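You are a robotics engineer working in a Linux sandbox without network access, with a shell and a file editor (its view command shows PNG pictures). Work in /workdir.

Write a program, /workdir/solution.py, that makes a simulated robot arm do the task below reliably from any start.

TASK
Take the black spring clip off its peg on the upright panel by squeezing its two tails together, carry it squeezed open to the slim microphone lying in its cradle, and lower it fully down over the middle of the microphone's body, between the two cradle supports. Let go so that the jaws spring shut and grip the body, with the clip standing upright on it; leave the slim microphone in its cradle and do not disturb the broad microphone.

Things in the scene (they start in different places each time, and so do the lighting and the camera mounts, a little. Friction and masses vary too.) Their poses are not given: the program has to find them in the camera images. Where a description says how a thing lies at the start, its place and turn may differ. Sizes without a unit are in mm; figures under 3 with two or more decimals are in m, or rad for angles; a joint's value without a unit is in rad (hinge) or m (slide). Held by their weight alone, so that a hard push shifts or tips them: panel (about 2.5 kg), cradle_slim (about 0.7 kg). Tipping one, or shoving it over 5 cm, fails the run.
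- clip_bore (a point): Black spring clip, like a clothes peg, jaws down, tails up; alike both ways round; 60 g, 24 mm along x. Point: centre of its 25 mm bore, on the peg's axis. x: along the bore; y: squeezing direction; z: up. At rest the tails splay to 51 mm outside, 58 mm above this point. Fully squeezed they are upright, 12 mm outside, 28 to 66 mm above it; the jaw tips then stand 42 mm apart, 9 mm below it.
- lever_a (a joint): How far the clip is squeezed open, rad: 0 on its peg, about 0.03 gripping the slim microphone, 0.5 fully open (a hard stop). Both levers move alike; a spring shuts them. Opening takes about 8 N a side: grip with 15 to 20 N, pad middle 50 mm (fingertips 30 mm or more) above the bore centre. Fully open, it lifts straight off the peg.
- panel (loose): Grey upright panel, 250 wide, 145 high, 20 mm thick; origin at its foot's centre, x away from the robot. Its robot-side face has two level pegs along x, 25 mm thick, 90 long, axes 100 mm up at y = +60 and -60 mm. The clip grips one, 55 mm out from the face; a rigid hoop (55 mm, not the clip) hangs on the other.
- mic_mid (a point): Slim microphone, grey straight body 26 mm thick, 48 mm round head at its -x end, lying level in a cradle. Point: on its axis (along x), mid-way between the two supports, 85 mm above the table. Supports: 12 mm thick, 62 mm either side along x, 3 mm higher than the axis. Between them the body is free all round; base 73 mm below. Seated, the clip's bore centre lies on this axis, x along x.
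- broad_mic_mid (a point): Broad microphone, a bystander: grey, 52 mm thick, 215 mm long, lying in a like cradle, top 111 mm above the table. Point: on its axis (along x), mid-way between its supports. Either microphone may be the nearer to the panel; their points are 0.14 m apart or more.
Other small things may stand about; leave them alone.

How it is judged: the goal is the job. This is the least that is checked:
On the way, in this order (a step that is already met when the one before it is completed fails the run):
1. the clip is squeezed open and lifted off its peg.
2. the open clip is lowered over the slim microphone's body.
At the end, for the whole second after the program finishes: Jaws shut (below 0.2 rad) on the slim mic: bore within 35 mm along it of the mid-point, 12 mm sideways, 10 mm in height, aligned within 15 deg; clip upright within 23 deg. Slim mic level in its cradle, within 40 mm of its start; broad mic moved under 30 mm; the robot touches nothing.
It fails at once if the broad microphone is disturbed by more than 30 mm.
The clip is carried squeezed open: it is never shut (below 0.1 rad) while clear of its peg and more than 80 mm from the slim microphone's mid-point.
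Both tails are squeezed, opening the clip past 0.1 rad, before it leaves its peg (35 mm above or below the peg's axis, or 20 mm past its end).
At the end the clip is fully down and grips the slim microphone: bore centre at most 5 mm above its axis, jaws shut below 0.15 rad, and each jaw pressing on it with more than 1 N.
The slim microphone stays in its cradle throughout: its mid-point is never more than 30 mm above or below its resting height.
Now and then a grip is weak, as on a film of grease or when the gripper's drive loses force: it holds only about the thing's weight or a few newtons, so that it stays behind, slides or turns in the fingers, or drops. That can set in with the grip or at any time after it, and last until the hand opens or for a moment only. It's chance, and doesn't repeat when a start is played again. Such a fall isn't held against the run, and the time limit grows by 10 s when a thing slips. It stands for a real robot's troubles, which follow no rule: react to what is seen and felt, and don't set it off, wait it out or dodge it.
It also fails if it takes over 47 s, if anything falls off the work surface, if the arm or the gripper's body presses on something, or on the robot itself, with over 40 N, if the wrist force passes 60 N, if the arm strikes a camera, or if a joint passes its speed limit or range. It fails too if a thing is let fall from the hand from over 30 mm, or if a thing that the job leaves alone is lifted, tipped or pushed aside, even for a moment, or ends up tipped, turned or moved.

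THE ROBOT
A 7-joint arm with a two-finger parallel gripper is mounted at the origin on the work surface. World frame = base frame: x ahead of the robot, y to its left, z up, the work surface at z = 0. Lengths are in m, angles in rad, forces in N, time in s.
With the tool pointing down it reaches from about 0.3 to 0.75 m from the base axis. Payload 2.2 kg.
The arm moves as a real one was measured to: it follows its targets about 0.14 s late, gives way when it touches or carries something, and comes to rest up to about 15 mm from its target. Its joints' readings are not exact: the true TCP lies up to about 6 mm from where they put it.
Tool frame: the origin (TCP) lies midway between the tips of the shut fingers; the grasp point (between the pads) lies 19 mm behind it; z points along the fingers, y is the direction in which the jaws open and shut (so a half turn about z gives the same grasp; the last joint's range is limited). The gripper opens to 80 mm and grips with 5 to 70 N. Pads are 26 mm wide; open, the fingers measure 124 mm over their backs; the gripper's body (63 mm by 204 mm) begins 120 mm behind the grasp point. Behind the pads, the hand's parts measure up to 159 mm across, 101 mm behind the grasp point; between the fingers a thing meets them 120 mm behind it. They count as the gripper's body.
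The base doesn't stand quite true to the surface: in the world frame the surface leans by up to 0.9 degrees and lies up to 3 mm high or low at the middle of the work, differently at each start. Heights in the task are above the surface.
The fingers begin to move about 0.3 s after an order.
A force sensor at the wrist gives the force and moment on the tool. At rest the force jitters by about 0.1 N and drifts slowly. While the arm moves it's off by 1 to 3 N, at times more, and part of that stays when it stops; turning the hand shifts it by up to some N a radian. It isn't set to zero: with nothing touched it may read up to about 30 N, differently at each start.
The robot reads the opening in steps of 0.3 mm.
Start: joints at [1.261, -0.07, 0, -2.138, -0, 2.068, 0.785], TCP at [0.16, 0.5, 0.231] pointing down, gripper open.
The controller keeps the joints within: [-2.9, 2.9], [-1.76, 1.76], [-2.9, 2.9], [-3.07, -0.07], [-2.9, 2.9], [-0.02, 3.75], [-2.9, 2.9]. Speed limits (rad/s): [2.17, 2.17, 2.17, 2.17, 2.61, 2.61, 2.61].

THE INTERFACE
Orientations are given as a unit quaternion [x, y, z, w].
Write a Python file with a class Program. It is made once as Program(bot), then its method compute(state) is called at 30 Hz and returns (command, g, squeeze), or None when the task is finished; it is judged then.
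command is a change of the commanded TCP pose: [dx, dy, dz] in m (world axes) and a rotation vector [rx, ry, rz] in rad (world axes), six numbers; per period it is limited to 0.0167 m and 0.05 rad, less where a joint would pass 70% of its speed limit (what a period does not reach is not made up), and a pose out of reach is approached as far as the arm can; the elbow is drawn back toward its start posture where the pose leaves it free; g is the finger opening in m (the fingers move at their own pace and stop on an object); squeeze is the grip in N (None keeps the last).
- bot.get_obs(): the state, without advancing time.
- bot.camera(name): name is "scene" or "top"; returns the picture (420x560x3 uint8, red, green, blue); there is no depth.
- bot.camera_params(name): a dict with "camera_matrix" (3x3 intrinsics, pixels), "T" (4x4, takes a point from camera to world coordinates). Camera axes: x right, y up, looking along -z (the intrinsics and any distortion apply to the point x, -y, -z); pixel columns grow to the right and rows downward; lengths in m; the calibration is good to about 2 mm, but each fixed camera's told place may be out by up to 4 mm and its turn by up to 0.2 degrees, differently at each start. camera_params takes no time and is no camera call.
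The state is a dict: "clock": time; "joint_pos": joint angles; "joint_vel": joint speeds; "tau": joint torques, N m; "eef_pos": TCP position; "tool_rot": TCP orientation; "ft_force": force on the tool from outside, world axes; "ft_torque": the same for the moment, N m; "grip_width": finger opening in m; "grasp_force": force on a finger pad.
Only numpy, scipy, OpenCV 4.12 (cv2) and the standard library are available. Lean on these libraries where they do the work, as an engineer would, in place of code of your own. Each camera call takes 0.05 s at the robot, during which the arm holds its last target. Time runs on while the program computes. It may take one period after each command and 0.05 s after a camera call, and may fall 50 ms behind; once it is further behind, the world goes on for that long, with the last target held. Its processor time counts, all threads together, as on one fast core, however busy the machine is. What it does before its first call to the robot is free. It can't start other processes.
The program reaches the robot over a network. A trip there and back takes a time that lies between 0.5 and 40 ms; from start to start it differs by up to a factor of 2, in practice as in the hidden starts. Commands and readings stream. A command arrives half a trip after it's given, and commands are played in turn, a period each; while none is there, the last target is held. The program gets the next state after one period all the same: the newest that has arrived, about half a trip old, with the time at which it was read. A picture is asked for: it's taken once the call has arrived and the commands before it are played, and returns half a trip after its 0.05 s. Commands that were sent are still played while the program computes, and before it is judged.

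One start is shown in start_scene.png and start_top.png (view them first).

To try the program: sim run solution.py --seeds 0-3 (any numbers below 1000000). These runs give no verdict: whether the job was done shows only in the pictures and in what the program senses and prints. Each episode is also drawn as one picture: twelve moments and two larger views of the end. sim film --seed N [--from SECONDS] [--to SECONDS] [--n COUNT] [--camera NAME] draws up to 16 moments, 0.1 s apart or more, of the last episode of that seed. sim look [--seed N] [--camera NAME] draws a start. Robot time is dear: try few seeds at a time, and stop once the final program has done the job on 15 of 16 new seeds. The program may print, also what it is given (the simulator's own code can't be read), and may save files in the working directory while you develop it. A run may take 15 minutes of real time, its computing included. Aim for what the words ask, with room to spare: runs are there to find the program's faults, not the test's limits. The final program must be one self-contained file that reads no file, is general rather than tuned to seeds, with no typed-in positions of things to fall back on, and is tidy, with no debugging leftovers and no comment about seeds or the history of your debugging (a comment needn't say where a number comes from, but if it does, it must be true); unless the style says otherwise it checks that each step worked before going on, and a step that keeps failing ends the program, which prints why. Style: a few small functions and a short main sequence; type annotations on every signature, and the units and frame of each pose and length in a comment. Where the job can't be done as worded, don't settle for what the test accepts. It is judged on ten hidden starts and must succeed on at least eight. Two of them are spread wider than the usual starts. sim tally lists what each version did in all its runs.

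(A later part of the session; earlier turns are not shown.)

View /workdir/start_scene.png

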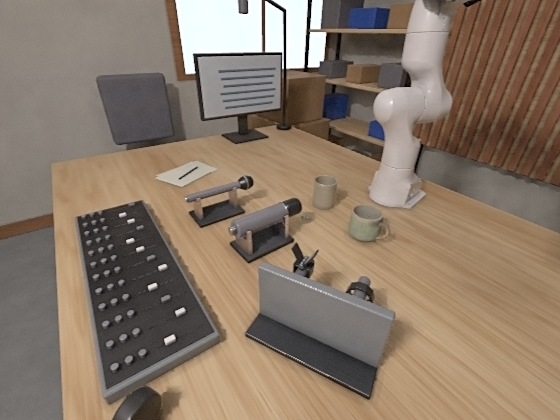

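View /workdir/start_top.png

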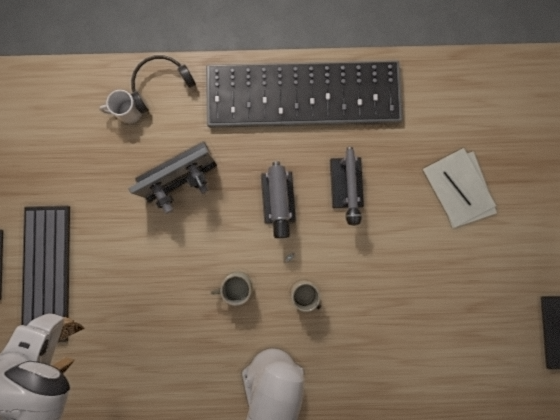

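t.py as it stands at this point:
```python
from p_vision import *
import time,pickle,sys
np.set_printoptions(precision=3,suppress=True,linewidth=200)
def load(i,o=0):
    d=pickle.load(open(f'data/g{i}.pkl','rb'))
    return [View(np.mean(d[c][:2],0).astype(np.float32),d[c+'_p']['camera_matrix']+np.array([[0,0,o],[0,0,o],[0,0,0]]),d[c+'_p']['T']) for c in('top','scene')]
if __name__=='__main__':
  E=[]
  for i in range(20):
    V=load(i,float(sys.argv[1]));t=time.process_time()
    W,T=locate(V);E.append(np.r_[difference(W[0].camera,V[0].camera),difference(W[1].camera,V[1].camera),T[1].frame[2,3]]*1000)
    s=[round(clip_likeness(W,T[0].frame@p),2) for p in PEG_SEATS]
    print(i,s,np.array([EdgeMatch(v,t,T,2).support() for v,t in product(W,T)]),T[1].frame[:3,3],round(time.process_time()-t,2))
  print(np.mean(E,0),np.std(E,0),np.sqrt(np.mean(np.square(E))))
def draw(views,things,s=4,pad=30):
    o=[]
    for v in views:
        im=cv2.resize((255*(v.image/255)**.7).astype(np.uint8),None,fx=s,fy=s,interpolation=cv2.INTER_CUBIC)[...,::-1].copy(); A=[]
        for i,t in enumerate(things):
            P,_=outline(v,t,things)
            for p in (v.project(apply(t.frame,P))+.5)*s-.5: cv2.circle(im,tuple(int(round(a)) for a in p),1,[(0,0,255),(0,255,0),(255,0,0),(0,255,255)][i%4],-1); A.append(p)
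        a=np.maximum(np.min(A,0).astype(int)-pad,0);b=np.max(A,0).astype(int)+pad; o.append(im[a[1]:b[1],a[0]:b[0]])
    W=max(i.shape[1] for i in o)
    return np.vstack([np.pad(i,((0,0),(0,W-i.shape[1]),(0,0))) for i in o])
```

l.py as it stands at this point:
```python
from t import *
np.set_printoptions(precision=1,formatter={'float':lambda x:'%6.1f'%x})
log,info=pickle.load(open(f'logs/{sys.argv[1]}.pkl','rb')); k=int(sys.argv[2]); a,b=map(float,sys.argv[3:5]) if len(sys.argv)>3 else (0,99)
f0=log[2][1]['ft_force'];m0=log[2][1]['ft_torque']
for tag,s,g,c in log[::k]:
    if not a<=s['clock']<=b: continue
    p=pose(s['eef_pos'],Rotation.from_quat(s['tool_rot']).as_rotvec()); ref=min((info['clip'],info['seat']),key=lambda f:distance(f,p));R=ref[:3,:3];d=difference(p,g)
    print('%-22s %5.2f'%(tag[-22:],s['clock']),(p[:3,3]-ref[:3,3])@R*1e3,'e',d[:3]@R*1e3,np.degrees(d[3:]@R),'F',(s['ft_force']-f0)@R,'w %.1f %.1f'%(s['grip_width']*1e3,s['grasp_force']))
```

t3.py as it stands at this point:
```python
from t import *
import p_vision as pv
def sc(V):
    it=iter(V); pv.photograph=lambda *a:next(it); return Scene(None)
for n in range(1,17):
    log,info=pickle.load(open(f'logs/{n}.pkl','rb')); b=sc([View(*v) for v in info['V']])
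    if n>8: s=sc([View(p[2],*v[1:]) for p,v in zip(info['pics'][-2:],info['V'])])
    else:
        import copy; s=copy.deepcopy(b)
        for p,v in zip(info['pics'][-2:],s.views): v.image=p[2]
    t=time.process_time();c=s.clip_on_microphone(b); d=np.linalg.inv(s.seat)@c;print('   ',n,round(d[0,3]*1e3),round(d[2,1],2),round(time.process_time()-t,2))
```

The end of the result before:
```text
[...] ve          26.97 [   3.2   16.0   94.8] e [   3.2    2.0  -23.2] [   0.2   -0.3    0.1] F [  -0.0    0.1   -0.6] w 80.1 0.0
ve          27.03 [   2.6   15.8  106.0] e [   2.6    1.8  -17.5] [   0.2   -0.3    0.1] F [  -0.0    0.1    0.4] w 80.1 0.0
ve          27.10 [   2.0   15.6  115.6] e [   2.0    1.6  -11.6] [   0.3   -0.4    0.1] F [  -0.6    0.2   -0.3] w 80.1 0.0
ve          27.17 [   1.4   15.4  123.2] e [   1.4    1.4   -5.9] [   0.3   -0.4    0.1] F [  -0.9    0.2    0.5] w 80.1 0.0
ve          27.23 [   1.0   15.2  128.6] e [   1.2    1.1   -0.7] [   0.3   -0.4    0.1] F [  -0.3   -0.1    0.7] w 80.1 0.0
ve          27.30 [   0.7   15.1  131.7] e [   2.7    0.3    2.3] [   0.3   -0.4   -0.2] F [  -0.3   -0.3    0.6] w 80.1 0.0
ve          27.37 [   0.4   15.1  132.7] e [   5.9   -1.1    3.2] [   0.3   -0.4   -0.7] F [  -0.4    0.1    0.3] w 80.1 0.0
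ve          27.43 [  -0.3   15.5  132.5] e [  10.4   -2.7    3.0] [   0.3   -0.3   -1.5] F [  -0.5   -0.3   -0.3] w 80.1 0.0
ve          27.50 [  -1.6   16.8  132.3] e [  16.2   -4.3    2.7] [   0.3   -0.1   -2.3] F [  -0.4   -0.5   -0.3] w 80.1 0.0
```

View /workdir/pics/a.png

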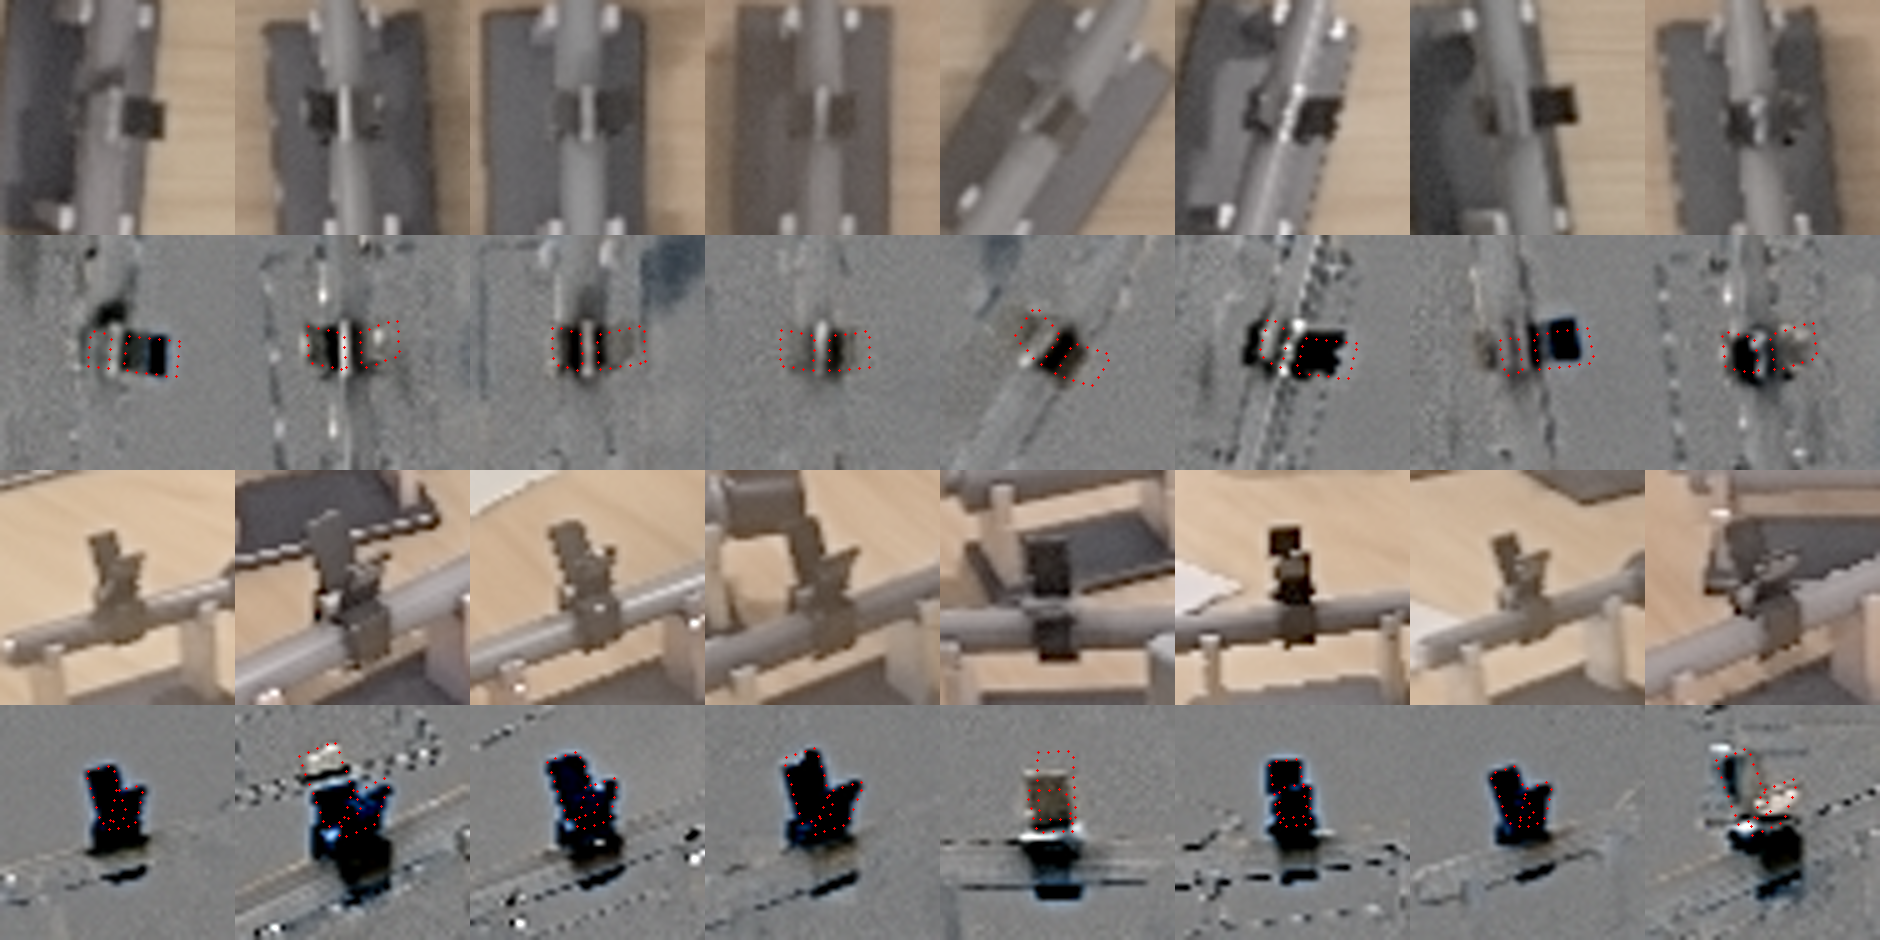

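```bash
cd /workdir; cat p_vision.py p_motion.py | grep -v '#DBG' > solution.py; awk 'length>100{print FNR": "length}' solution.py; wc -l solution.py
(cat probe.py; echo '_s=is_seated;_n=[]
def is_seated(a,b):
    _n.append(1); return len(_n)>1 and _s(a,b)') > fault_reseat.py; sim run fault_reseat.py --seeds 36; cat solution.py
```

```text
312: 102
664 solution.py
seed 36: ran (41.49 s, 4.04 s of it while the program computed)
  peaks (forces smoothed over 0.04 s; joint_speed as a share of its limit): {'wrist_N': 6.14, 'joint_speed': 0.34}
  printed:
    press True 41.9 42.1
    stop 0.8
    change 0.57
    final [-0.     0.     0.    -0.162  0.117  0.001] mic moved 0.0014660632056050526
    press True 40.1 40.3
    stop 0.1
    change 0.56
    final [-0.     0.     0.    -0.162  0.117  0.001] mic moved 0.001326991265845456
    The clip stands on the slim microphone.
    logs/26.pkl
seed 36 drawn, picture: /workdir/pics/film_47_36.png
1 run
"""Move the spring clip from its peg onto the slim microphone.

Lengths are in m, angles in rad, forces in N and times in s, in the world
frame, unless a comment says otherwise.
"""
from collections import deque
from collections.abc import Callable, Generator, Sequence
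from dataclasses import dataclass
from functools import partial
from itertools import permutations, product
from typing import Any

import cv2
import numpy as np
from scipy.ndimage import map_coordinates
from scipy.optimize import least_squares
from scipy.spatial import ConvexHull
from scipy.spatial.transform import Rotation

Array = np.ndarray
Vector = Sequence[float] | Array
Pose = np.ndarray  # 4x4, takes a point (m) from a thing's own frame to the world
Model = list[Array]  # convex parts, each Nx3 corners (m, the thing's own frame)
Command = tuple[Array, float, float]  # TCP step (m, rad; world), opening (m), grip (N)
Steps = Generator[Command, None, Any]


class Failure(Exception):
    """A step that did not work and cannot be tried again."""


# ---------------------------------------------------------------- geometry

def pose(position: Vector = (0, 0, 0), rotvec: Vector = (0, 0, 0)) -> Pose:
    """Pose from a position (m) and a rotation vector (rad) in the parent frame."""
    result = np.eye(4)
    result[:3, :3] = cv2.Rodrigues(np.array(rotvec, float))[0]
    result[:3, 3] = position
    return result


def apply(frame: Pose, points: Array) -> Array:
    """Points (m) given in `frame`, expressed in its parent frame."""
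    return points @ frame[:3, :3].T + frame[:3, 3]


def shifted(frame: Pose, step: Array) -> Pose:
    """`frame` moved by step[:3] (m) and turned in place by step[3:] (rad), world axes."""
    result = pose(rotvec=step[3:]) @ frame
    result[:3, 3] = frame[:3, 3] + step[:3]
    return result


def difference(goal: Pose, start: Pose) -> Array:
    """The step (m, rad; world axes) that takes `start` to `goal`."""
    turn = Rotation.from_matrix(goal[:3, :3] @ start[:3, :3].T)
    return np.r_[goal[:3, 3] - start[:3, 3], turn.as_rotvec()]


def box(x: Vector, y: Vector, z: Vector) -> Array:
    """Corners (m) of a box with the given extents (mm, the thing's own frame)."""
    return np.array(list(product(x, y, z))) / 1000


def rod(profile: Sequence[Vector], y: float, z: float) -> Array:
    """Corners (m) of a round part along x through (y, z); profile: (x, radius), all mm."""
    angles = np.linspace(0, 2 * np.pi, 16, endpoint=False)
    return np.array([(x, y + r * np.cos(a), z + r * np.sin(a))
                     for x, r in profile for a in angles]) / 1000


def cradle(half_width: float) -> Model:
    """Base plate and two supports of the given half width (mm)."""
    supports = [box((x - 6, x + 6), (-half_width, half_width), (12, 88)) for x in (-62, 62)]
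    return [box((-79, 79), (-49, 49), (0, 12)), *supports]


def tails(x: Vector, y: Vector, z: Vector) -> Model:
    """A grid (mm from the hinge, z along the tail) on each shut tail, in m, clip frame."""
    return [apply(pose((0, 0, 0.024), (-0.5 * side, 0, 0)), box(x, y, z) * (1, side, 1))
            for side in (-1, 1)]


# Shapes in mm. Panel frame: on the table, under the middle of the face with the pegs.
# Microphone frames: on the table, under the mid-point. Clip frame: its bore centre.
PANEL = [box((-15, 74), (-125, 125), (0, 9)), box((1.5, 18.5), (-124.5, 124.5), (9, 142)),
         box((1.5, 18.5), (-124.5, 124.5), (143, 144)),
         *(rod([(1, 12.5), (-89.5, 12.5)], y, 100) for y in (-60, 60))]
SLIM = [*cradle(20), rod([(95, 10.5), (70, 13), (-87, 13)], 0, 85),
        rod([(-87, 13), (-105, 23), (-113, 24), (-125, 22), (-137, 14)], 0, 85)]
BROAD = [*cradle(33), rod([(84, 26), (-75, 26)], 0, 85), rod([(-75, 24), (-127, 24)], 0, 85)]
TAILS = tails((-10, 10), (3, 6), (4, 42))
CLIP = [*TAILS, rod([(-11, 18), (11, 18)], 0, 0), rod([(-13, 7), (13, 7)], 0, 22)]
TAIL_SPOTS = np.array(tails((-5, 0, 5), (4.5,), (22, 29, 36)))
PEG_SEATS = [pose((-0.055, y, 0.100)) for y in (-0.060, 0.060)]  # clip poses, panel frame
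MIC_SEAT = pose((0, 0, 0.085))  # clip pose, slim microphone's frame
WORK_CENTRE = np.array([0.525, 0.0, 0.0])  # m, world: middle of the arm's reach


# ------------------------------------------------------------------ vision

# Expected size of the unknown errors: the table's lean (rad) and height (m),
# then each camera's place (m) and turn (rad).
ERROR_SPREAD = np.r_[0.008, 0.008, 0.002, np.full(12, 0.002)]
MIN_SUPPORT = 0.45  # share of a thing's outline that must lie on picture edges
MIN_LIKENESS = 0.39  # clip_likeness below which a peg counts as having no clip
MIN_CHANGE = 0.15  # silhouette score below which the microphone counts as having none


@dataclass
class View:
    """A picture with its camera's intrinsics (pixels) and pose (world)."""
    image: Array
    matrix: Array
    camera: Pose

    def project(self, points: Array) -> Array:
        """Pixels of world points (m)."""
        local = (points - self.camera[:3, 3]) @ self.camera[:3, :3] * [1, -1, -1]
        return (local / local[..., 2:]) @ self.matrix[:2].T

    def point_at(self, pixel: Array, height: float) -> Array:
        """World point (m) seen at a pixel, given its world height (m)."""
        ray = self.camera[:3, :3] @ (np.linalg.solve(self.matrix, [*pixel, 1]) * [1, -1, -1])
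        return self.camera[:3, 3] + ray * (height - self.camera[2, 3]) / ray[2]

    def sample(self, pixels: Array) -> Array:
        """Colours at an MxNx2 array of fractional pixels."""
        return cv2.remap(self.image, pixels.astype(np.float32), None, cv2.INTER_CUBIC,
                         borderMode=cv2.BORDER_REPLICATE)


@dataclass
class Thing:
    """A model standing at a world pose."""
    model: Model
    frame: Pose

    def parts(self) -> Model:
        """The model's parts in the world frame (m)."""
        return [apply(self.frame, part) for part in self.model]


def photograph(bot: Any, name: str, count: int = 2) -> View:
    """The mean of a few pictures from one camera."""
    image = np.mean([bot.camera(name) for _ in range(count)], axis=0, dtype=np.float32)
    params = bot.camera_params(name)
    return View(image, np.array(params["camera_matrix"]), np.array(params["T"]))


def not_wood(image: Array) -> Array:
    """0..1 per pixel: how much greyer or darker it is than the table."""
    light = image.mean(axis=2)
    warmth = (image[..., 0] - image[..., 2]) / (cv2.GaussianBlur(light, (0, 0), 1.2) + 10)
    grey = 2.5 * (0.85 - warmth / np.median(warmth))
    dark = 5.0 * (0.55 - light / np.median(light))
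    return np.clip(np.maximum(grey, dark), 0, 1).astype(np.float32)


def template(view: View, thing: Thing) -> tuple[Array, Array, Array]:
    """Weights giving a silhouette's mean less its rim's, and their window's corner pixels."""
    parts = [view.project(part) for part in thing.parts()]
    pixels = np.vstack(parts).astype(int)
    low, high = pixels.min(axis=0) - 3, pixels.max(axis=0) + 5
    inside = np.zeros((high - low)[::-1], np.uint8)
    for part in parts:
        sixteenths = np.round((part - low) * 16).astype(np.int32)
        cv2.fillConvexPoly(inside, cv2.convexHull(sixteenths), 1, shift=4)
    rim = cv2.dilate(inside, np.ones((3, 3))) - inside
    return (inside / inside.sum() - rim / rim.sum()).astype(np.float32), low, high


def slide(mask: View, thing: Thing, reach: Vector = (0, 0)) -> tuple[float, Pose]:
    """Slide a silhouette over a mask by up to `reach` pixels: best score and world pose."""
    weights, low, high = template(mask, thing)
    start, stop = np.maximum(low - reach, 0), np.maximum(high + reach, 0)
    window = mask.image[start[1]:stop[1], start[0]:stop[0]]
    if np.any(np.less(window.shape, weights.shape)):
        return -1.0, thing.frame
    _, score, _, at = cv2.minMaxLoc(cv2.matchTemplate(window, weights, cv2.TM_CCORR))
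    middle = np.vstack(thing.parts()).mean(axis=0)
    found = mask.point_at(mask.project(middle) + start + at - low, middle[2])
    return score, pose(found - middle) @ thing.frame


def candidates(top: View, model: Model, count: int) -> list[Thing]:
    """The best few distinct places of a model standing on the table, to some mm."""
    mask = View(cv2.pyrDown(not_wood(top.image)), np.diag([0.5, 0.5, 1]) @ top.matrix, top.camera)
    trials = [slide(mask, Thing(model, pose(WORK_CENTRE + (0, y, 0), (0, 0, yaw))), (14, 45))
              for y in np.linspace(-0.525, 0.525, 8) for yaw in np.radians(range(-90, 91, 6))]
    best: list[Thing] = []
    for _, frame in sorted(trials, key=lambda trial: -trial[0]):
        if all(distance(frame, other.frame) > 0.08 for other in best):
            best.append(Thing(model, frame))
    return best[:count]


def distance(a: Pose, b: Pose) -> float:
    """Distance (m) between the origins of two poses."""
    return float(np.linalg.norm(a[:3, 3] - b[:3, 3]))


def hidden(view: View, points: Array, things: Sequence[Thing]) -> Array:
    """Which world points (m) have one of the things between them and the camera."""
    rays = view.camera[:3, 3] - points
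    result = np.zeros(len(points), bool)
    for part in (part for thing in things for part in thing.parts()):
        planes = ConvexHull(part).equations
        rate = rays @ planes[:, :3].T + 1e-12
        crossing = -(points @ planes[:, :3].T + planes[:, 3] + 0.001) / rate
        enter = np.where(rate < 0, crossing, 0).max(axis=1)
        result |= enter < np.where(rate > 0, crossing, 1).min(axis=1)
    return result


def outline(view: View, thing: Thing, others: Sequence[Thing]) -> tuple[Array, Array]:
    """Points (m, own frame) on the contours of a thing's parts, and their pixel normals."""
    points, normals = [], []
    for part in thing.model:
        pixels = view.project(apply(thing.frame, part))
        ring = cv2.convexHull(pixels.astype(np.float32), returnPoints=False)[:, 0]
        ring = np.r_[ring, ring[0]]
        sides = np.diff(pixels[ring], axis=0)
        lengths = np.linalg.norm(sides, axis=1)
        along = np.r_[0, np.cumsum(lengths)]
        stations = np.arange(1, along[-1], 2.0)
        side = np.searchsorted(along, stations) - 1
        points.append(np.column_stack([np.interp(stations, along, c) for c in part[ring].T]))
        normals.append(sides[side, ::-1] * [1, -1] / lengths[side, None])
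    seen = ~hidden(view, apply(thing.frame, np.vstack(points)), others)
    return np.vstack(points)[seen], np.vstack(normals)[seen]


def common_shift(contrast: Array, normals: Array, search: int) -> Array:
    """Per point, its share (pixels) of the shift of a whole outline that meets most edges."""
    shifts = np.array(list(product(range(-search, search + 1), repeat=2))) @ normals.T
    columns = np.round(4 * shifts).astype(int) + contrast.shape[1] // 2
    met = np.sqrt(contrast)[np.arange(len(normals)), columns]
    return shifts[np.argmax(met.sum(axis=1))]


class EdgeMatch:
    """A thing's outline paired with picture edges.

    The outline may shift by `search` pixels as a whole, and each point by `reach` more.
    """

    def __init__(self, view: View, thing: Thing, others: Sequence[Thing],
                 reach: int = 2, search: int = 0) -> None:
        self.points, self.normals = outline(view, thing, others)
        pixels = view.project(apply(thing.frame, self.points))
        span = reach + 1.5 * search + 0.5
        steps = np.arange(-span, span + 0.01, 0.25)
        colour = view.sample(pixels[:, None] + steps[:, None] * self.normals[:, None])
        change = colour[:, 4:] - colour[:, :-4]
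        contrast = np.hypot(change.mean(axis=2), 1.5 * (change[..., 0] - change[..., 2]))
        steps, rows = steps[2:-2], np.arange(len(pixels))
        away = np.abs(steps - common_shift(contrast, self.normals, search)[:, None]) / reach
        peak = np.argmax(contrast * np.exp(-0.25 * away ** 2) * (away <= 1), axis=1)
        self.offsets = steps[peak]
        self.edges = pixels + self.offsets[:, None] * self.normals
        self.weights = np.minimum(contrast[rows, peak] / 15, 1) * (away[rows, peak] < 0.9)
        self.scale = reach / 4

    def residuals(self, view: View, frame: Pose) -> Array:
        """Distances (pixels) to the edges for a world pose, with outliers flattened."""
        gap = np.sum((view.project(apply(frame, self.points)) - self.edges) * self.normals, axis=1)
        return self.weights * np.sign(gap) * self.scale * np.sqrt(np.log1p((gap / self.scale) ** 2))

    def support(self) -> float:
        """0..1: the share of the outline that lies on an edge."""
        return float(np.mean(self.weights * np.exp(-self.offsets ** 2)))


def fit(views: Sequence[View], things: Sequence[Thing]) -> tuple[list[View], list[Thing]]:
    """Fit level things, the table's lean and the cameras' errors to the pictures' edges."""
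    def unpack(x: Array) -> tuple[list[View], list[Thing]]:
        table = pose(WORK_CENTRE + (0, 0, x[2]), (x[0], x[1], 0)) @ pose(-WORK_CENTRE)
        return ([View(view.image, view.matrix, shifted(view.camera, error))
                 for view, error in zip(views, x[3:15].reshape(2, 6))],
                [Thing(thing.model, table @ thing.frame @ pose((dx, dy, 0), (0, 0, turn)))
                 for thing, (dx, dy, turn) in zip(things, x[15:].reshape(-1, 3))])

    def residuals(x: Array, matches: list[EdgeMatch]) -> Array:
        gaps = [match.residuals(view, thing.frame)
                for match, (view, thing) in zip(matches, product(*unpack(x)))]
        return np.concatenate([*gaps, x[:15] / ERROR_SPREAD])

    x = np.zeros(15 + 3 * len(things))
    for reach, search in ((4, 7), (3, 4), (2, 2), (2, 0)):
        cameras, placed = unpack(x)
        matches = [EdgeMatch(view, thing, placed, reach, search)
                   for view, thing in product(cameras, placed)]
        x = least_squares(residuals, x, x_scale=0.003, max_nfev=5, args=(matches,)).x
    return unpack(x)


def rated(top: View, thing: Thing) -> tuple[float, Thing]:
    """A candidate fitted to the top picture, level on z = 0, with its edge support."""
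    (view,), (fitted,) = fit([top], [thing])
    x_axis, position = fitted.frame[:3, 0], fitted.frame[:3, 3]
    level = pose(position * (1, 1, 0), (0, 0, np.arctan2(x_axis[1], x_axis[0])))
    return EdgeMatch(view, fitted, [fitted]).support(), Thing(thing.model, level)


def locate(views: Sequence[View]) -> tuple[list[View], list[Thing]]:
< truncated lines 324-341 >
...lip at this world pose are."""
    scores = []
    for view in views:
        light = view.sample(view.project(apply(clip, TAIL_SPOTS))).mean(axis=2)
        darkness = np.clip(2 * (0.85 - light / np.median(view.image[::10, ::10])), 0, 1)
        sharpness = EdgeMatch(view, Thing(TAILS, clip), []).support()
        scores.append(sharpness * (1 + darkness.mean()) / 2)
    return float(np.mean(scores))


def changed(view: View, before: View) -> View:
    """0..1 per pixel: how much a picture differs from an earlier one."""
    now, then = (each.image.mean(axis=2) / np.median(each.image) for each in (view, before))
    mask = np.clip(6 * np.abs(now - then) / (now + then + 0.2) - 0.1, 0, 1)
    return View(mask.astype(np.float32), view.matrix, view.camera)


def likeliest(score: Callable[[Pose], float], seats: Sequence[Pose], play: float) -> Pose:
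    """Best world pose of a clip on a seat's axis: rolled, or shifted by up to `play` (m)."""
    options = [(seat @ pose((shift, 0, 0), (roll, 0, 0)), abs(shift) + 0.15 * abs(roll))
               for seat in seats for roll in np.linspace(-0.6, 0.6, 13)
               for shift in np.arange(-play, play + 0.001, 0.004)]
    return max(options, key=lambda option: score(option[0]) - option[1])[0]


class Scene:
    """What both cameras show while the arm is out of the way; all poses in the world frame."""

    def __init__(self, bot: Any) -> None:
        self.views, (panel, slim, _) = locate([photograph(bot, "top"), photograph(bot, "scene")])
        self.pegs = [panel.frame @ seat for seat in PEG_SEATS]
        self.table = slim.frame  # its z = 0 is the work surface
        self.seat = slim.frame @ MIC_SEAT

    def clip_on_peg(self) -> Pose | None:
        """The clip's pose, if it is on one of the pegs."""
        score = partial(clip_likeness, self.views)
        clip = likeliest(score, self.pegs, 0.020)
        return clip if score(clip) > MIN_LIKENESS else None

    def clip_on_microphone(self, before: "Scene") -> Pose | None:
        """The clip's pose, if its shape has appeared on the slim microphone since `before`."""
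        def score(clip: Pose) -> float:
            return float(np.mean([slide(mask, Thing(CLIP, clip))[0] for mask in masks]))

        masks = [changed(*pair) for pair in zip(self.views, before.views)]
        clip = likeliest(score, [self.seat], 0.040)
        return clip if score(clip) > MIN_CHANGE else None

    def free_spot(self, near: Pose) -> Pose:
        """The pose on the table closest to `near` with 70 mm of bare wood all round."""
        top = self.views[0]
        bare = cv2.medianBlur((not_wood(top.image) < 0.3).astype(np.uint8), 3)
        room = cv2.distanceTransform(bare, cv2.DIST_L2, 5) * top.camera[2, 3] / top.matrix[0, 0]
        spots = apply(self.table, box(range(-600, 601, 10), range(-600, 601, 10), (0,)))
        spots = spots[np.abs(np.linalg.norm(spots, axis=1) - WORK_CENTRE[0]) < 0.17]
        spots = spots[map_coordinates(room, top.project(spots).T[::-1], order=1) > 0.070]
        if len(spots) == 0:
            raise Failure("there is no room on the table to renew the grip")
        closest = spots[np.argmin(np.linalg.norm(spots - near[:3, 3], axis=1))]
        return pose(closest - self.table[:3, 3]) @ self.table


# --------------------------------------------------------------------- arm

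PERIOD = 1 / 30  # s
LAG = 5  # periods by which the arm trails its targets
TURN_RATE = 1.0  # rad/s at most
OPEN = 0.080  # m, finger opening
SQUEEZE = 20.0  # N


class Arm:
    """Turns wanted TCP poses (world) into commands, trimming the arm's standing error."""

    def __init__(self, state: dict[str, Any]) -> None:
        self.forces: deque[Array] = deque(maxlen=4)
        self.update(state)
        self.goal = self.tcp
        self.recent = deque([self.tcp] * LAG, maxlen=LAG)
        self.opening, self.squeeze = OPEN, SQUEEZE

    def update(self, state: dict[str, Any]) -> None:
        """Take in a reading: TCP pose (world), finger opening (m), wrist force (N, world)."""
        self.tcp = pose(state["eef_pos"], Rotation.from_quat(state["tool_rot"]).as_rotvec())
        self.width, self.pad_force = state["grip_width"], state["grasp_force"]
        self.forces.append(state["ft_force"])
        self.force = np.mean(self.forces, axis=0)

    def step(self, goal: Pose, gain: float | Array = 0.0) -> Command:
        """One period toward `goal`; `gain` is the share of the error made up, per axis."""
        change = difference(goal, self.goal) + gain * difference(self.recent[0], self.tcp)
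        self.goal = goal
        self.recent.append(goal)
        return change, self.opening, self.squeeze

    def move(self, goal: Pose, speed: float = 0.3, gain: float | Array = 0.05) -> Steps:
        """Go straight to `goal` at up to `speed` (m/s), starting and stopping gently."""
        start, path = self.goal, difference(goal, self.goal)
        seconds = max(np.linalg.norm(path[:3]) / speed, np.linalg.norm(path[3:]) / TURN_RATE, 0.25)
        for phase in np.linspace(0, np.pi, int(seconds * np.pi / 2 / PERIOD) + 2)[1:]:
            yield self.step(shifted(start, path * (1 - np.cos(phase)) / 2), gain)

    def hold(self, seconds: float, gain: float | Array = 0.0,
             until: Callable[[], bool] = lambda: False) -> Steps:
        """Keep the goal for at most `seconds`; returns whether `until` came true."""
        for _ in range(round(seconds / PERIOD)):
            if until():
                return True
            yield self.step(self.goal, gain)
        return until()

    def settle(self, tolerance: float) -> Steps:
        """Wait for the TCP to come within `tolerance` (m) of the goal."""
        yield from self.hold(0.25, 0.06)
        yield from self.hold(1.5, 0.08, lambda: distance(self.tcp, self.goal) < tolerance)
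        if distance(self.tcp, self.goal) > tolerance + 0.008:
            raise Failure("the arm does not reach its target")


# --------------------------------------------------------------------- job
SIDEWAYS = 0.06 * np.array([1, 1, 0, 1, 1, 1])  # trim gains that leave the height compliant
GRIP_HEIGHT = 0.033  # m, fingertips above the bore centre as the fingers close
TAIL_RISE = 0.005  # m, allowance for the tails' tips rising as they are squeezed upright
TRAVEL_HEIGHT = 0.215  # m, world z of the TCP at which a held clip clears the panel
JAWS_SHUT, JAWS_OPEN = 0.017, 0.010  # m, from the bore centre down to the jaws' tips
TOUCH = 3.0  # N upward on the tool
TOUCH_SPEED = 0.03  # m/s
APPROACH = 0.045  # m, height from which the last, slow descent starts
TRIES = 3


class Slip(Exception):
    """The fingers no longer hold the clip fully open."""


def hand_over(clip: Pose, height: float) -> Pose:
    """TCP pose (world), fingers astride the tails, `height` (m) above a clip's bore centre."""
    return clip @ pose((0, 0, height), (np.pi, 0, 0))


def height_over(frame: Pose, tcp: Pose) -> float:
    """Height (m) of a TCP pose along the z axis of `frame`; both poses in the world."""
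    return float((tcp[:3, 3] - frame[:3, 3]) @ frame[:3, 2])


def raised(tcp: Pose) -> Pose:
    """A TCP pose (world) drawn back along the fingers to the travel height."""
    return tcp @ pose((0, 0, (TRAVEL_HEIGHT - tcp[2, 3]) / tcp[2, 2]))


def is_empty(arm: Arm) -> bool:
    """Whether the fingers have shut on nothing."""
    return arm.width < 0.005


def is_firm(arm: Arm) -> bool:
    """Whether the fingers press the tails (12 mm) together."""
    return not is_empty(arm) and arm.width < 0.015


def watched(arm: Arm, steps: Steps) -> Steps:
    """Run `steps`, raising Slip as soon as the clip is not held fully open."""
    for command in steps:
        yield command
        if not is_firm(arm):
            raise Slip


def open_hand(arm: Arm, width: float = OPEN) -> Steps:
    """Open the fingers to `width` (m)."""
    arm.opening, arm.squeeze = width, SQUEEZE
    if not (yield from arm.hold(2.0, until=lambda: arm.width > width - 0.003)):
        raise Failure("the fingers do not open")


def touch_down(arm: Arm, frame: Pose, lowest: float, free: float) -> Steps:
    """Descend until the upward force exceeds its `free` value (N); returns whether it did.

    The TCP goes no lower than `lowest` (m) over the world pose `frame`.
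    """
    while height_over(frame, arm.tcp) > lowest and height_over(frame, arm.goal) > lowest - 0.030:
        if arm.force[2] - free > TOUCH:
            yield from arm.hold(0.25)
            if arm.force[2] - free > 0.6 * TOUCH:
                return True
        yield arm.step(arm.goal @ pose((0, 0, TOUCH_SPEED * PERIOD)), SIDEWAYS)
    return False


def squeeze_tails(arm: Arm, clip: Pose, rise: float) -> Steps:
    """Squeeze open the clip resting at this world pose, the hand giving way by `rise` (m).

    The grip counts once it bears a light press onto the clip's rest without sliding.
    Returns the TCP's height (m) over the bore centre.
    """
    start, width = arm.goal, arm.opening
    for _ in range(TRIES):
        yield from arm.settle(0.002)
        arm.opening = 0.0
        yield from arm.hold(0.3)
        free = arm.force[2]
        yield from arm.move(start @ pose((0, 0, -rise)), gain=SIDEWAYS)
        if (yield from arm.hold(1.0, SIDEWAYS, lambda: is_firm(arm))):
            bears = yield from touch_down(arm, clip, height_over(clip, arm.tcp) - 0.005, free)
            if bears and is_firm(arm) and arm.pad_force > 0.6 * SQUEEZE:
                return height_over(clip, arm.tcp)
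        print("The grip is not sound; gripping again.")
        yield from open_hand(arm, width)
        yield from arm.move(start)
    raise Failure("no sound grip holds the clip open")


def take(arm: Arm, clip: Pose) -> Steps:
    """Grip the clip at this world pose; returns the TCP's height (m) over its bore centre."""
    yield from arm.move(raised(hand_over(clip, GRIP_HEIGHT)))
    yield from arm.move(hand_over(clip, GRIP_HEIGHT + APPROACH), 0.1)
    yield from arm.settle(0.006)
    yield from arm.move(hand_over(clip, GRIP_HEIGHT), 0.07, 0.08)
    return (yield from squeeze_tails(arm, clip, TAIL_RISE))


def set_down(arm: Arm, rest: Pose, held: float, overtravel: float) -> Steps:
    """Carry the clip, gripped `held` (m) over its bore centre, to the world pose `rest`.

    Stops on touch or `overtravel` (m) too low; returns how high (m) the clip stopped.
    """
    above = hand_over(rest, held + APPROACH)
    yield from arm.move(raised(arm.goal), 0.15)
    yield from arm.move(raised(above))
    yield from arm.move(above, 0.12, SIDEWAYS)
    yield from arm.hold(0.25, SIDEWAYS)
    yield from touch_down(arm, rest, held - overtravel, arm.force[2])
    return height_over(rest, arm.tcp) - held


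def lower_onto(arm: Arm, seat: Pose, held: float) -> Steps:
    """Bring the clip, gripped `held` (m) over its bore centre, fully down on `seat` (world).

    Stopping high means a jaw stands on the body, so both sides are tried. If all three
    stop high the clip has slid down in the fingers, and the lowest stop is the seat.
    """
    stops = {}  # m: sideways offset -> height of the stop, the middle being favoured
    for side in (0.0, 0.011, -0.011):
        excess = yield from set_down(arm, seat @ pose((0, side, 0)), held, 0.012)
        if excess < 0.007:
            return
        stops[side] = excess + 0.4 * abs(side)
    yield from set_down(arm, seat @ pose((0, min(stops, key=stops.get), 0)), held, 0.012)


def regrip_on_table(arm: Arm, scene: Scene) -> Steps:
    """Stand the clip on the table, between barely parted fingers, and grip it afresh.

    Returns the TCP's new height (m) over the bore centre, or None if the clip is gone.
    """
    spot = scene.free_spot(arm.tcp)
    standing = spot @ pose((0, 0, JAWS_SHUT))
    yield from set_down(arm, standing, GRIP_HEIGHT, 0.003)
    if is_empty(arm):
        return None
    yield from open_hand(arm, 0.060)
    yield from arm.move(hand_over(standing, GRIP_HEIGHT))
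    return (yield from squeeze_tails(arm, spot @ pose((0, 0, JAWS_OPEN)), 0.0))


def deliver(arm: Arm, scene: Scene, clip: Pose, held: float | None) -> Steps:
    """Move the clip from `clip` (world) to the seat, gripped `held` (m) over its bore centre.

    Ends early if the clip is lost, or if its jaws have closed round the peg or the body.
    """
    for _ in range(TRIES):
        try:
            return (yield from watched(arm, lower_onto(arm, scene.seat, held)))
        except Slip:
            print("The grip gave way; squeezing harder.")
        arm.squeeze = 1.5 * SQUEEZE
        yield arm.step(arm.recent[LAG // 2])
        yield from arm.hold(0.8, until=lambda: is_empty(arm))
        if is_firm(arm):
            continue
        gaps = [distance(arm.tcp, hand_over(rest, held)) for rest in (clip, scene.seat)]
        if is_empty(arm) or min(gaps) < 0.010:
            return
        print("The grip stays weak; renewing it on the table.")
        held = yield from regrip_on_table(arm, scene)
        if held is None:
            return
    raise Failure("the grip keeps giving way")


def withdraw(arm: Arm, home: Pose) -> Steps:
    """Let go, and move out of the cameras' way to the TCP pose `home` (world)."""
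    yield from open_hand(arm)
    yield from arm.move(raised(arm.goal), 0.15)
    yield from arm.move(home, 0.4)


def is_seated(clip: Pose, seat: Pose) -> bool:
    """Whether a clip stands upright at the middle of the body; both poses in the world."""
    return distance(clip, seat) < 0.025 and np.linalg.norm(difference(clip, seat)[3:]) < 0.25


def job(bot: Any, arm: Arm) -> Steps:
    """Look, take the clip, deliver it and let go, until it is seen to be seated."""
    home = arm.tcp
    scene = first = Scene(bot)
    clip = scene.clip_on_peg()
    for _ in range(TRIES):
        if clip is None:
            raise Failure("the clip is neither on a peg nor on the slim microphone")
        held = yield from take(arm, clip)
        yield from deliver(arm, scene, clip, held)
        yield from withdraw(arm, home)
        scene = Scene(bot)
        if distance(scene.seat, first.seat) > 0.030:
            raise Failure("the slim microphone has been moved")
        clip = scene.clip_on_microphone(first)
        if clip is None:
            clip = scene.clip_on_peg()
        elif is_seated(clip, scene.seat):
            print("The clip stands on the slim microphone.")
            return
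    raise Failure("the clip does not stay seated on the slim microphone")


class Program:
    """Plays the job's commands, one each period."""

    def __init__(self, bot: Any) -> None:
        self.arm = Arm(bot.get_obs())
        self.commands = job(bot, self.arm)

    def compute(self, state: dict[str, Any]) -> Command | None:
        """The next command, or None when the job is done or has failed."""
        self.arm.update(state)
        try:
            return next(self.commands, None)
        except Failure as reason:
            print(f"Stopped: {reason}.")
            return None
```

```bash
cd /workdir; cat > t4.py <<'E'
from t import *
import p_vision as pv
for n in list(range(1,17))+[18,20,21,22,23,25,26]:
    log,info=pickle.load(open(f'logs/{n}.pkl','rb')); B=[View(*v) for v in info['V']]; A=[View(p[2],*v[1:]) for p,v in zip(info['pics'][-2:],info['V'])]; seat=info['seat']
    M=[changed(a,b) for a,b in zip(A,B)]
    R=np.arange(-.4,.41,.02);X=np.arange(-.008,.0081,.001)
    S=cv2.GaussianBlur(np.array([[np.mean([slide(m,Thing(CLIP,seat@pose((x,0,0),(r,0,0))))[0] for m in M]) for x in X] for r in R]),(0,0),1.5); i,j=np.unravel_index(S.argmax(),S.shape)
    w=np.array([s['grip_width'] for _,s,_,_ in log]);F=np.array([s['ft_force'] for _,s,_,_ in log]);P=np.array([s['eef_pos'] for _,s,_,_ in log]);G=np.array([s['grasp_force'] for _,s,_,_ in log])
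    k=np.where(w<.012)[0][-1]; k2=k+np.argmax(w[k:]>.047); a=np.argmax(w<.07); b=np.argmax(w<.048)
    print(n,'seat',seat[:2,3].round(2),'yaw %.2f roll %.2f x %.0f'%(np.arctan2(seat[1,0],seat[0,0]),R[i],X[j]*1e3),'tcp y',((P[[k,k2]]-seat[:3,3])@seat[:3,1]*1e3).round(1),'Fy rel %.1f'%((F[k2-4:k2].mean(0)-F[k2+5:k2+9].mean(0))@seat[:3,1]),'peg: first w %.0f Fy'%(w[np.argmax(G>.3)]*1e3),((F[b-3:b]-F[a-6:a].mean(0))@info['clip'][:3,1]).round(1),'y %.1f'%((P[a]-info['clip'][:3,3])@info['clip'][:3,1]*1e3))
E
OMP_NUM_THREADS=1 python3 t4.py; python3 l.py 26 2 13.3 16.3 | cut -c12-
```

```text
1 seat [ 0.53 -0.05] yaw 0.03 roll -0.06 x -1 tcp y [-0.3  0.1] Fy rel 0.1 peg: first w 61 Fy [-1.3 -1.8 -1.6] y 2.5
2 seat [0.56 0.  ] yaw 0.27 roll -0.04 x 0 tcp y [-0.1  0.5] Fy rel -0.3 peg: first w 59 Fy [-1.4 -1.4 -1.1] y 1.5
3 seat [ 0.57 -0.04] yaw -0.04 roll -0.06 x -1 tcp y [0.9 0.8] Fy rel -0.4 peg: first w 58 Fy [-1.3 -1.7 -1.8] y 1.9
4 seat [ 0.58 -0.27] yaw 0.29 roll -0.10 x 6 tcp y [-1.  -0.8] Fy rel -0.3 peg: first w 61 Fy [-1.5 -2.  -2. ] y 1.1
5 seat [ 0.61 -0.1 ] yaw 0.51 roll -0.04 x 2 tcp y [-0.3  0.6] Fy rel -0.7 peg: first w 55 Fy [-1.1 -1.4 -0.6] y 0.6
6 seat [ 0.5 -0. ] yaw 0.30 roll -0.02 x -1 tcp y [-1.  -0.2] Fy rel -0.0 peg: first w 61 Fy [-1.6 -2.  -2.2] y 1.7
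7 seat [ 0.57 -0.13] yaw -0.06 roll 0.08 x -1 tcp y [0.7 1. ] Fy rel -0.5 peg: first w 55 Fy [-0.8 -1.3 -1.3] y 0.9
8 seat [ 0.57 -0.34] yaw -0.17 roll -0.08 x 2 tcp y [-1.1  0.1] Fy rel -0.5 peg: first w 52 Fy [ 0.1 -0.7 -1. ] y 0.8
9 seat [ 0.49 -0.25] yaw -0.38 roll -0.20 x 0 tcp y [0.6 1.1] Fy rel 0.1 peg: first w 55 Fy [-1.3 -1.8 -1.6] y 1.4
10 seat [ 0.57 -0.22] yaw -0.06 roll -0.06 x 3 tcp y [1.1 1.9] Fy rel 0.1 peg: first w 51 Fy [-0.  -0.2 -0.6] y -0.0
11 seat [ 0.55 -0.26] yaw -0.51 roll -0.12 x 1 tcp y [1.7 0.6] Fy rel -0.0 peg: first w 55 Fy [-0.9 -1.4 -1.5] y 1.6
12 seat [ 0.48 -0.17] yaw -0.25 roll -0.12 x 1 tcp y [ 0.1 -0.1] Fy rel -0.1 peg: first w 54 Fy [ 0.3 -0.6 -1. ] y -0.3
13 seat [ 0.58 -0.27] yaw -0.26 roll -0.04 x 1 tcp y [-0.1  0.1] Fy rel -0.0 peg: first w 49 Fy [-0.   0.  -0.3] y 1.0
14 seat [0.53 0.01] yaw 0.18 roll -0.08 x 0 tcp y [ 0.5 -1. ] Fy rel -0.8 peg: first w 61 Fy [-1.  -1.6 -1.3] y 0.1
15 seat [ 0.62 -0.35] yaw 0.42 roll -0.16 x 8 tcp y [2.4 0.8] Fy rel -0.9 peg: first w 54 Fy [ 0.1 -1.1 -2. ] y -0.1
16 seat [ 0.41 -0.3 ] yaw -0.42 roll -0.20 x 0 tcp y [-0.4  0.1] Fy rel 0.5 peg: first w 54 Fy [ 0.3 -0.3 -0.5] y 1.0
18 seat [ 0.6  -0.12] yaw 0.09 roll -0.02 x -3 tcp y [0.4 0.5] Fy rel -0.4 peg: first w 52 Fy [-0.3 -0.8 -0.4] y -0.0
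20 seat [ 0.62 -0.02] yaw 0.05 roll -0.06 x 1 tcp y [3.7 0.2] Fy rel -0.9 peg: first w 58 Fy [-0.5 -1.4 -1.9] y 0.2
21 seat [ 0.51 -0.05] yaw 0.00 roll 0.02 x 1 tcp y [-0.2  0. ] Fy rel -0.0 peg: first w 51 Fy [-0.1  0.  -0.8] y 0.0
22 seat [ 0.38 -0.32] yaw -0.10 roll -0.06 x 1 tcp y [-1.5  0.3] Fy rel 0.0 peg: first w 59 Fy [-1.1 -1.5 -0.3] y 2.2
23 seat [ 0.59 -0.18] yaw 0.04 roll 0.00 x 1 tcp y [-0.7  0.4] Fy rel 0.1 peg: first w 59 Fy [-1.7 -2.  -1.9] y 1.7
25 seat [ 0.49 -0.33] yaw -0.31 roll -0.16 x 2 tcp y [2.2 1.4] Fy rel -0.5 peg: first w 54 Fy [ 0.  -1.2 -1.8] y -0.0
26 seat [ 0.48 -0.15] yaw -0.62 roll -0.26 x 0 tcp y [3.2 1.5] Fy rel -0.2 peg: first w 59 Fy [-1.3 -1.7 -0.8] y 2.2
/touch_down 13.36 [   3.0   -0.9   58.0] e [   3.0   -0.9   12.8] [  -0.5   -0.1   -0.1] F [  -0.5   -0.0   -0.7] w 10.2 19.8
/touch_down 13.43 [   2.7   -0.7   55.9] e [   2.7   -0.7   12.8] [  -0.4   -0.1   -0.1] F [  -0.3   -0.2   -0.9] w 10.2 19.8
/touch_down 13.49 [   2.4   -0.6   53.8] e [   2.4   -0.6   12.7] [  -0.4   -0.1   -0.1] F [  -0.4   -0.1   -0.8] w 10.2 19.8
/touch_down 13.56 [   2.0   -0.5   51.8] e [   2.0   -0.5   12.7] [  -0.3   -0.0   -0.0] F [  -0.3   -0.1   -0.8] w 10.2 19.8
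/touch_down 13.62 [   1.6   -0.4   49.8] e [   1.6   -0.4   12.7] [  -0.3   -0.0   -0.0] F [  -0.7   -0.7   -1.0] w 10.2 19.8
/touch_down 13.69 [   1.3   -0.3   47.9] e [   1.3   -0.3   12.8] [  -0.2   -0.0   -0.0] F [  -0.4   -0.5   -1.0] w 10.2 19.8
/touch_down 13.76 [   1.0   -0.3   45.9] e [   1.0   -0.3   12.8] [  -0.2   -0.0   -0.0] F [  -0.7    0.1   -0.7] w 10.2 19.8
/touch_down 13.82 [   0.8   -0.3   44.0] e [   0.8   -0.3   12.9] [  -0.1   -0.0   -0.0] F [  -0.7   -0.3   -0.9] w 10.2 19.8
/touch_down 13.89 [   0.9    0.0   42.8] e [   0.9    0.0   13.7] [  -0.1   -0.1   -0.0] F [  -2.2   -0.5    5.3] w 10.2 19.8
h_down/hold 13.96 [   1.4    0.7   42.9] e [   1.4    0.7   13.8] [   0.0   -0.2    0.0] F [  -1.7   -0.3    3.1] w 10.2 19.8
h_down/hold 14.03 [   1.5    1.2   42.9] e [   1.5    1.2   13.8] [   0.1   -0.2    0.0] F [  -1.9   -0.1    3.9] w 10.2 19.8
h_down/hold 14.09 [   1.6    1.4   42.9] e [   1.6    1.4   13.8] [   0.1   -0.2    0.0] F [  -1.7    0.1    3.3] w 10.2 19.8
h_down/hold 14.16 [   1.6    1.5   42.9] e [   1.6    1.5   13.8] [   0.1   -0.3    0.0] F [  -1.5    0.1    3.6] w 10.2 19.8
n_hand/hold 14.22 [   1.6    1.5   42.9] e [   1.6    1.5   13.8] [   0.1   -0.3    0.0] F [  -1.6    0.1    3.5] w 10.2 19.8
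n_hand/hold 14.29 [   1.6    1.5   42.9] e [   1.6    1.5   13.8] [   0.1   -0.3    0.0] F [  -1.6   -0.0    3.5] w 10.2 19.8
n_hand/hold 14.36 [   1.6    1.5   42.9] e [   1.6    1.5   13.7] [   0.1   -0.3    0.0] F [  -1.6   -0.1    3.5] w 10.2 19.8
n_hand/hold 14.43 [   1.6    1.5   42.9] e [   1.6    1.5   13.7] [   0.1   -0.2    0.0] F [  -1.5    0.1    3.6] w 10.2 19.8
n_hand/hold 14.49 [   1.6    1.5   42.9] e [   1.6    1.5   13.8] [   0.1   -0.2    0.0] F [  -1.5   -0.0    3.7] w 10.2 19.8
n_hand/hold 14.56 [   1.7    1.5   42.8] e [   1.7    1.5   13.7] [   0.1   -0.3    0.0] F [  -0.5    0.3    0.4] w 13.1 6.1
n_hand/hold 14.62 [   1.7    1.3   42.0] e [   1.7    1.3   12.9] [   0.1   -0.3    0.0] F [  -0.8   -0.1    2.0] w 18.7 4.8
n_hand/hold 14.69 [   1.6    1.0   41.3] e [   1.6    1.0   12.2] [   0.1   -0.3    0.0] F [  -0.6   -0.1    0.3] w 25.0 4.1
n_hand/hold 14.76 [   1.2    0.6   40.1] e [   1.2    0.6   11.0] [   0.1   -0.2   -0.0] F [  -0.4    0.0   -0.2] w 31.8 3.6
n_hand/hold 14.82 [   0.7    0.3   38.7] e [   0.7    0.3    9.6] [   0.0   -0.1   -0.0] F [  -0.4    0.3   -0.9] w 38.3 3.0
n_hand/hold 14.89 [   0.4    0.3   37.4] e [   0.4    0.3    8.3] [   0.0   -0.0   -0.0] F [  -0.1    0.4   -2.2] w 44.9 1.6
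n_hand/hold 14.96 [   0.1    0.4   36.5] e [   0.1    0.4    7.4] [  -0.0    0.0    0.0] F [  -0.5    0.1   -0.4] w 51.7 0.0
n_hand/hold 15.03 [   0.2    0.4   36.3] e [   0.2    0.4    7.2] [  -0.0    0.0    0.0] F [  -0.5    0.0   -0.5] w 58.2 0.0
n_hand/hold 15.09 [   0.2    0.3   36.3] e [   0.2    0.3    7.2] [  -0.0    0.0   -0.0] F [  -0.5   -0.1   -0.6] w 65.0 0.0
n_hand/hold 15.16 [   0.3    0.2   36.4] e [   0.3    0.2    7.2] [   0.0    0.0   -0.0] F [  -0.5   -0.1   -0.3] w 71.6 0.0
ve          15.22 [   0.4    0.2   36.4] e [   0.4    0.2    7.0] [   0.0    0.0   -0.0] F [  -0.7    0.0   -0.3] w 77.5 0.0
ve          15.29 [   0.4    0.1   36.4] e [   0.4    0.1    5.1] [   0.0    0.0   -0.0] F [  -0.6    0.1   -0.5] w 79.5 0.0
ve          15.36 [   0.4    0.1   36.4] e [   0.4    0.1    1.3] [   0.0    0.0   -0.0] F [  -0.7   -0.0   -0.5] w 79.8 0.0
ve          15.43 [   0.4    0.1   36.4] e [   0.4    0.1   -4.2] [   0.0    0.0   -0.0] F [  -0.6    0.2   -0.4] w 80.1 0.0
ve          15.49 [   0.4    0.2   36.4] e [   0.4    0.2  -11.1] [   0.0    0.0   -0.0] F [  -0.6    0.0   -0.2] w 80.1 0.0
ve          15.56 [   0.8    0.4   36.7] e [   0.8    0.4  -19.0] [   0.0   -0.0   -0.0] F [  -0.9   -0.1   -0.9] w 80.1 0.0
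ve          15.62 [   1.6    0.7   38.6] e [   1.6    0.7  -26.2] [   0.1   -0.1   -0.0] F [  -1.2   -0.5   -1.1] w 80.1 0.0
ve          15.69 [   2.2    0.9   42.9] e [   2.2    0.9  -31.6] [   0.1   -0.1   -0.0] F [  -0.6   -0.5   -0.6] w 80.1 0.0
ve          15.76 [   2.7    1.1   49.8] e [   2.7    1.1  -34.5] [   0.1    0.0   -0.0] F [  -0.9   -0.3   -1.1] w 80.1 0.0
ve          15.82 [   3.1    1.4   59.3] e [   3.1    1.4  -34.7] [   0.1    0.1   -0.0] F [  -1.3    0.3   -0.1] w 80.1 0.0
ve          15.89 [   3.4    1.6   70.4] e [   3.4    1.6  -32.7] [   0.1    0.1   -0.0] F [  -0.9   -0.2   -0.8] w 80.1 0.0
ve          15.96 [   3.4    1.7   82.4] e [   3.4    1.7  -28.9] [   0.2    0.0   -0.0] F [  -0.5    0.4   -0.3] w 80.1 0.0
ve          16.02 [   3.2    1.8   94.3] e [   3.2    1.8  -23.9] [   0.3   -0.1   -0.0] F [  -0.4    0.1   -0.3] w 80.1 0.0
ve          16.09 [   2.8    1.8  105.4] e [   2.8    1.8  -18.3] [   0.3   -0.1   -0.0] F [  -0.5    0.0   -0.2] w 80.1 0.0
ve          16.16 [   2.2    1.7  115.0] e [   2.2    1.7  -12.4] [   0.4   -0.2    0.0] F [  -0.6   -0.7    0.7] w 80.1 0.0
ve          16.23 [   1.6    1.6  122.8] e [   1.6    1.6   -6.6] [   0.5   -0.3    0.0] F [  -0.6   -0.1    0.8] w 80.1 0.0
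ve          16.29 [   1.1    1.5  128.4] e [   1.3    1.4   -1.3] [   0.5   -0.3   -0.0] F [  -1.1    0.1    0.4] w 80.1 0.0
```

```bash
cd /workdir; cat > t5.py <<'E'
from t import *
import p_vision as pv
# shared lens terms (focal scale, centre, k1) for both cameras, per-start errors marginalised
H=np.diag(np.tile(1/np.array([.02,3,3,.1])**2,2));b=np.zeros(8)
for i in range(20):
    V=load(i);W,T=locate(V); e0=np.r_[difference(W[0].camera,V[0].camera),difference(W[1].camera,V[1].camera)]
    f=T[1].frame; t0=np.array([-f[1,2],f[0,2],f[2,3]-(WORK_CENTRE[:2]-f[:2,3])@f[:2,2]])
    A=[];B=[];E=[]
    for j,v in enumerate(W):
        for k,t in enumerate(T):
            m=EdgeMatch(v,t,T); w=m.weights/np.sqrt(1+(m.offsets/.7)**2)*.5
            def pr(x):
                tb=pose(WORK_CENTRE+(0,0,x[2]),(x[0],x[1],0))@pose(-WORK_CENTRE); d=x[15+3*k:18+3*k]
                return View(0,v.matrix,shifted(v.camera,x[3+6*j:9+6*j])).project(apply(tb@t.frame@pose((d[0],d[1],0),(0,0,d[2])),m.points))
            px=pr(np.zeros(24)); A.append(np.array([((pr(1e-4*e)-px)*m.normals).sum(1)/1e-4*w for e in np.eye(24)]).T)
            r=px-v.matrix[:2,2]; rn=(r*m.normals).sum(1); Bj=np.zeros((len(w),8)); Bj[:,4*j:4*j+4]=np.c_[rn,m.normals,rn*(r**2).sum(1)/v.matrix[0,0]**2]*w[:,None]; B.append(Bj);E.append(m.offsets*w)
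    A=np.vstack(A+[np.eye(24)[:15]/ERROR_SPREAD[:,None]]);B=np.vstack(B+[np.zeros((15,8))]);E=np.r_[np.concatenate(E),-np.r_[t0,e0]/ERROR_SPREAD]
    Bp=B-A@(np.linalg.pinv(A)@B);H+=Bp.T@Bp;b+=Bp.T@E
np.set_printoptions(precision=4);print(np.linalg.solve(H,b),np.sqrt(np.diag(np.linalg.inv(H))))
E
export OMP_NUM_THREADS=1; python3 t5.py; python3 t4.py > o1; python3 - <<'E'
import re,numpy as np
np.set_printoptions(precision=2,suppress=True,linewidth=200)
D=np.array([[float(x) for x in re.findall(r'-?\d+\.?\d*',l)] for l in open('/workdir/o1')])
x,y,yaw,roll,dx,ty=D[:,1],D[:,2],D[:,3],D[:,4],D[:,5],D[:,7]; e=-roll*58-ty; s,c=np.sin(yaw),np.cos(yaw)
print(e,e.mean(),e.std())
for n,A in dict(const=np.c_[-s,c],yscale=np.c_[-s,c,c*y],rot=np.c_[-s,c,c*x+s*y],radial=np.c_[(-s*x+c*y)/np.hypot(x,y),c*x+s*y],full=np.c_[-s,c,c*y,-s*y,c*(x-.53)]).items():
    k=np.linalg.lstsq(A,e,rcond=None)[0];print(n,k,(e-A@k).std())
E
```

```text
[-0.0002 -1.0023 -1.7177 -0.0062  0.0008 -0.8511  0.9763  0.0015] [0.0015 0.5145 0.4432 0.0127 0.002  0.2973 0.3816 0.0036]
[ 3.38  1.82  2.68  6.6   1.72  1.36 -5.64  4.54 10.5   1.58  6.36  7.06  2.22  5.64  8.48 11.5   0.66  3.28 -1.16  3.18 -0.4   7.88 13.58] 4.2095652173913045 4.315790499671067
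const [7.41 3.94] 3.9436350325913083
yscale [  5.71   2.25 -10.52] 3.781215508848027
rot [  9.4   15.65 -21.05] 3.7933897086525414
radial [1.19 7.98] 4.46445476831625
full [  7.76   2.97  -8.99  18.35 -17.68] 3.6734989141981402
```

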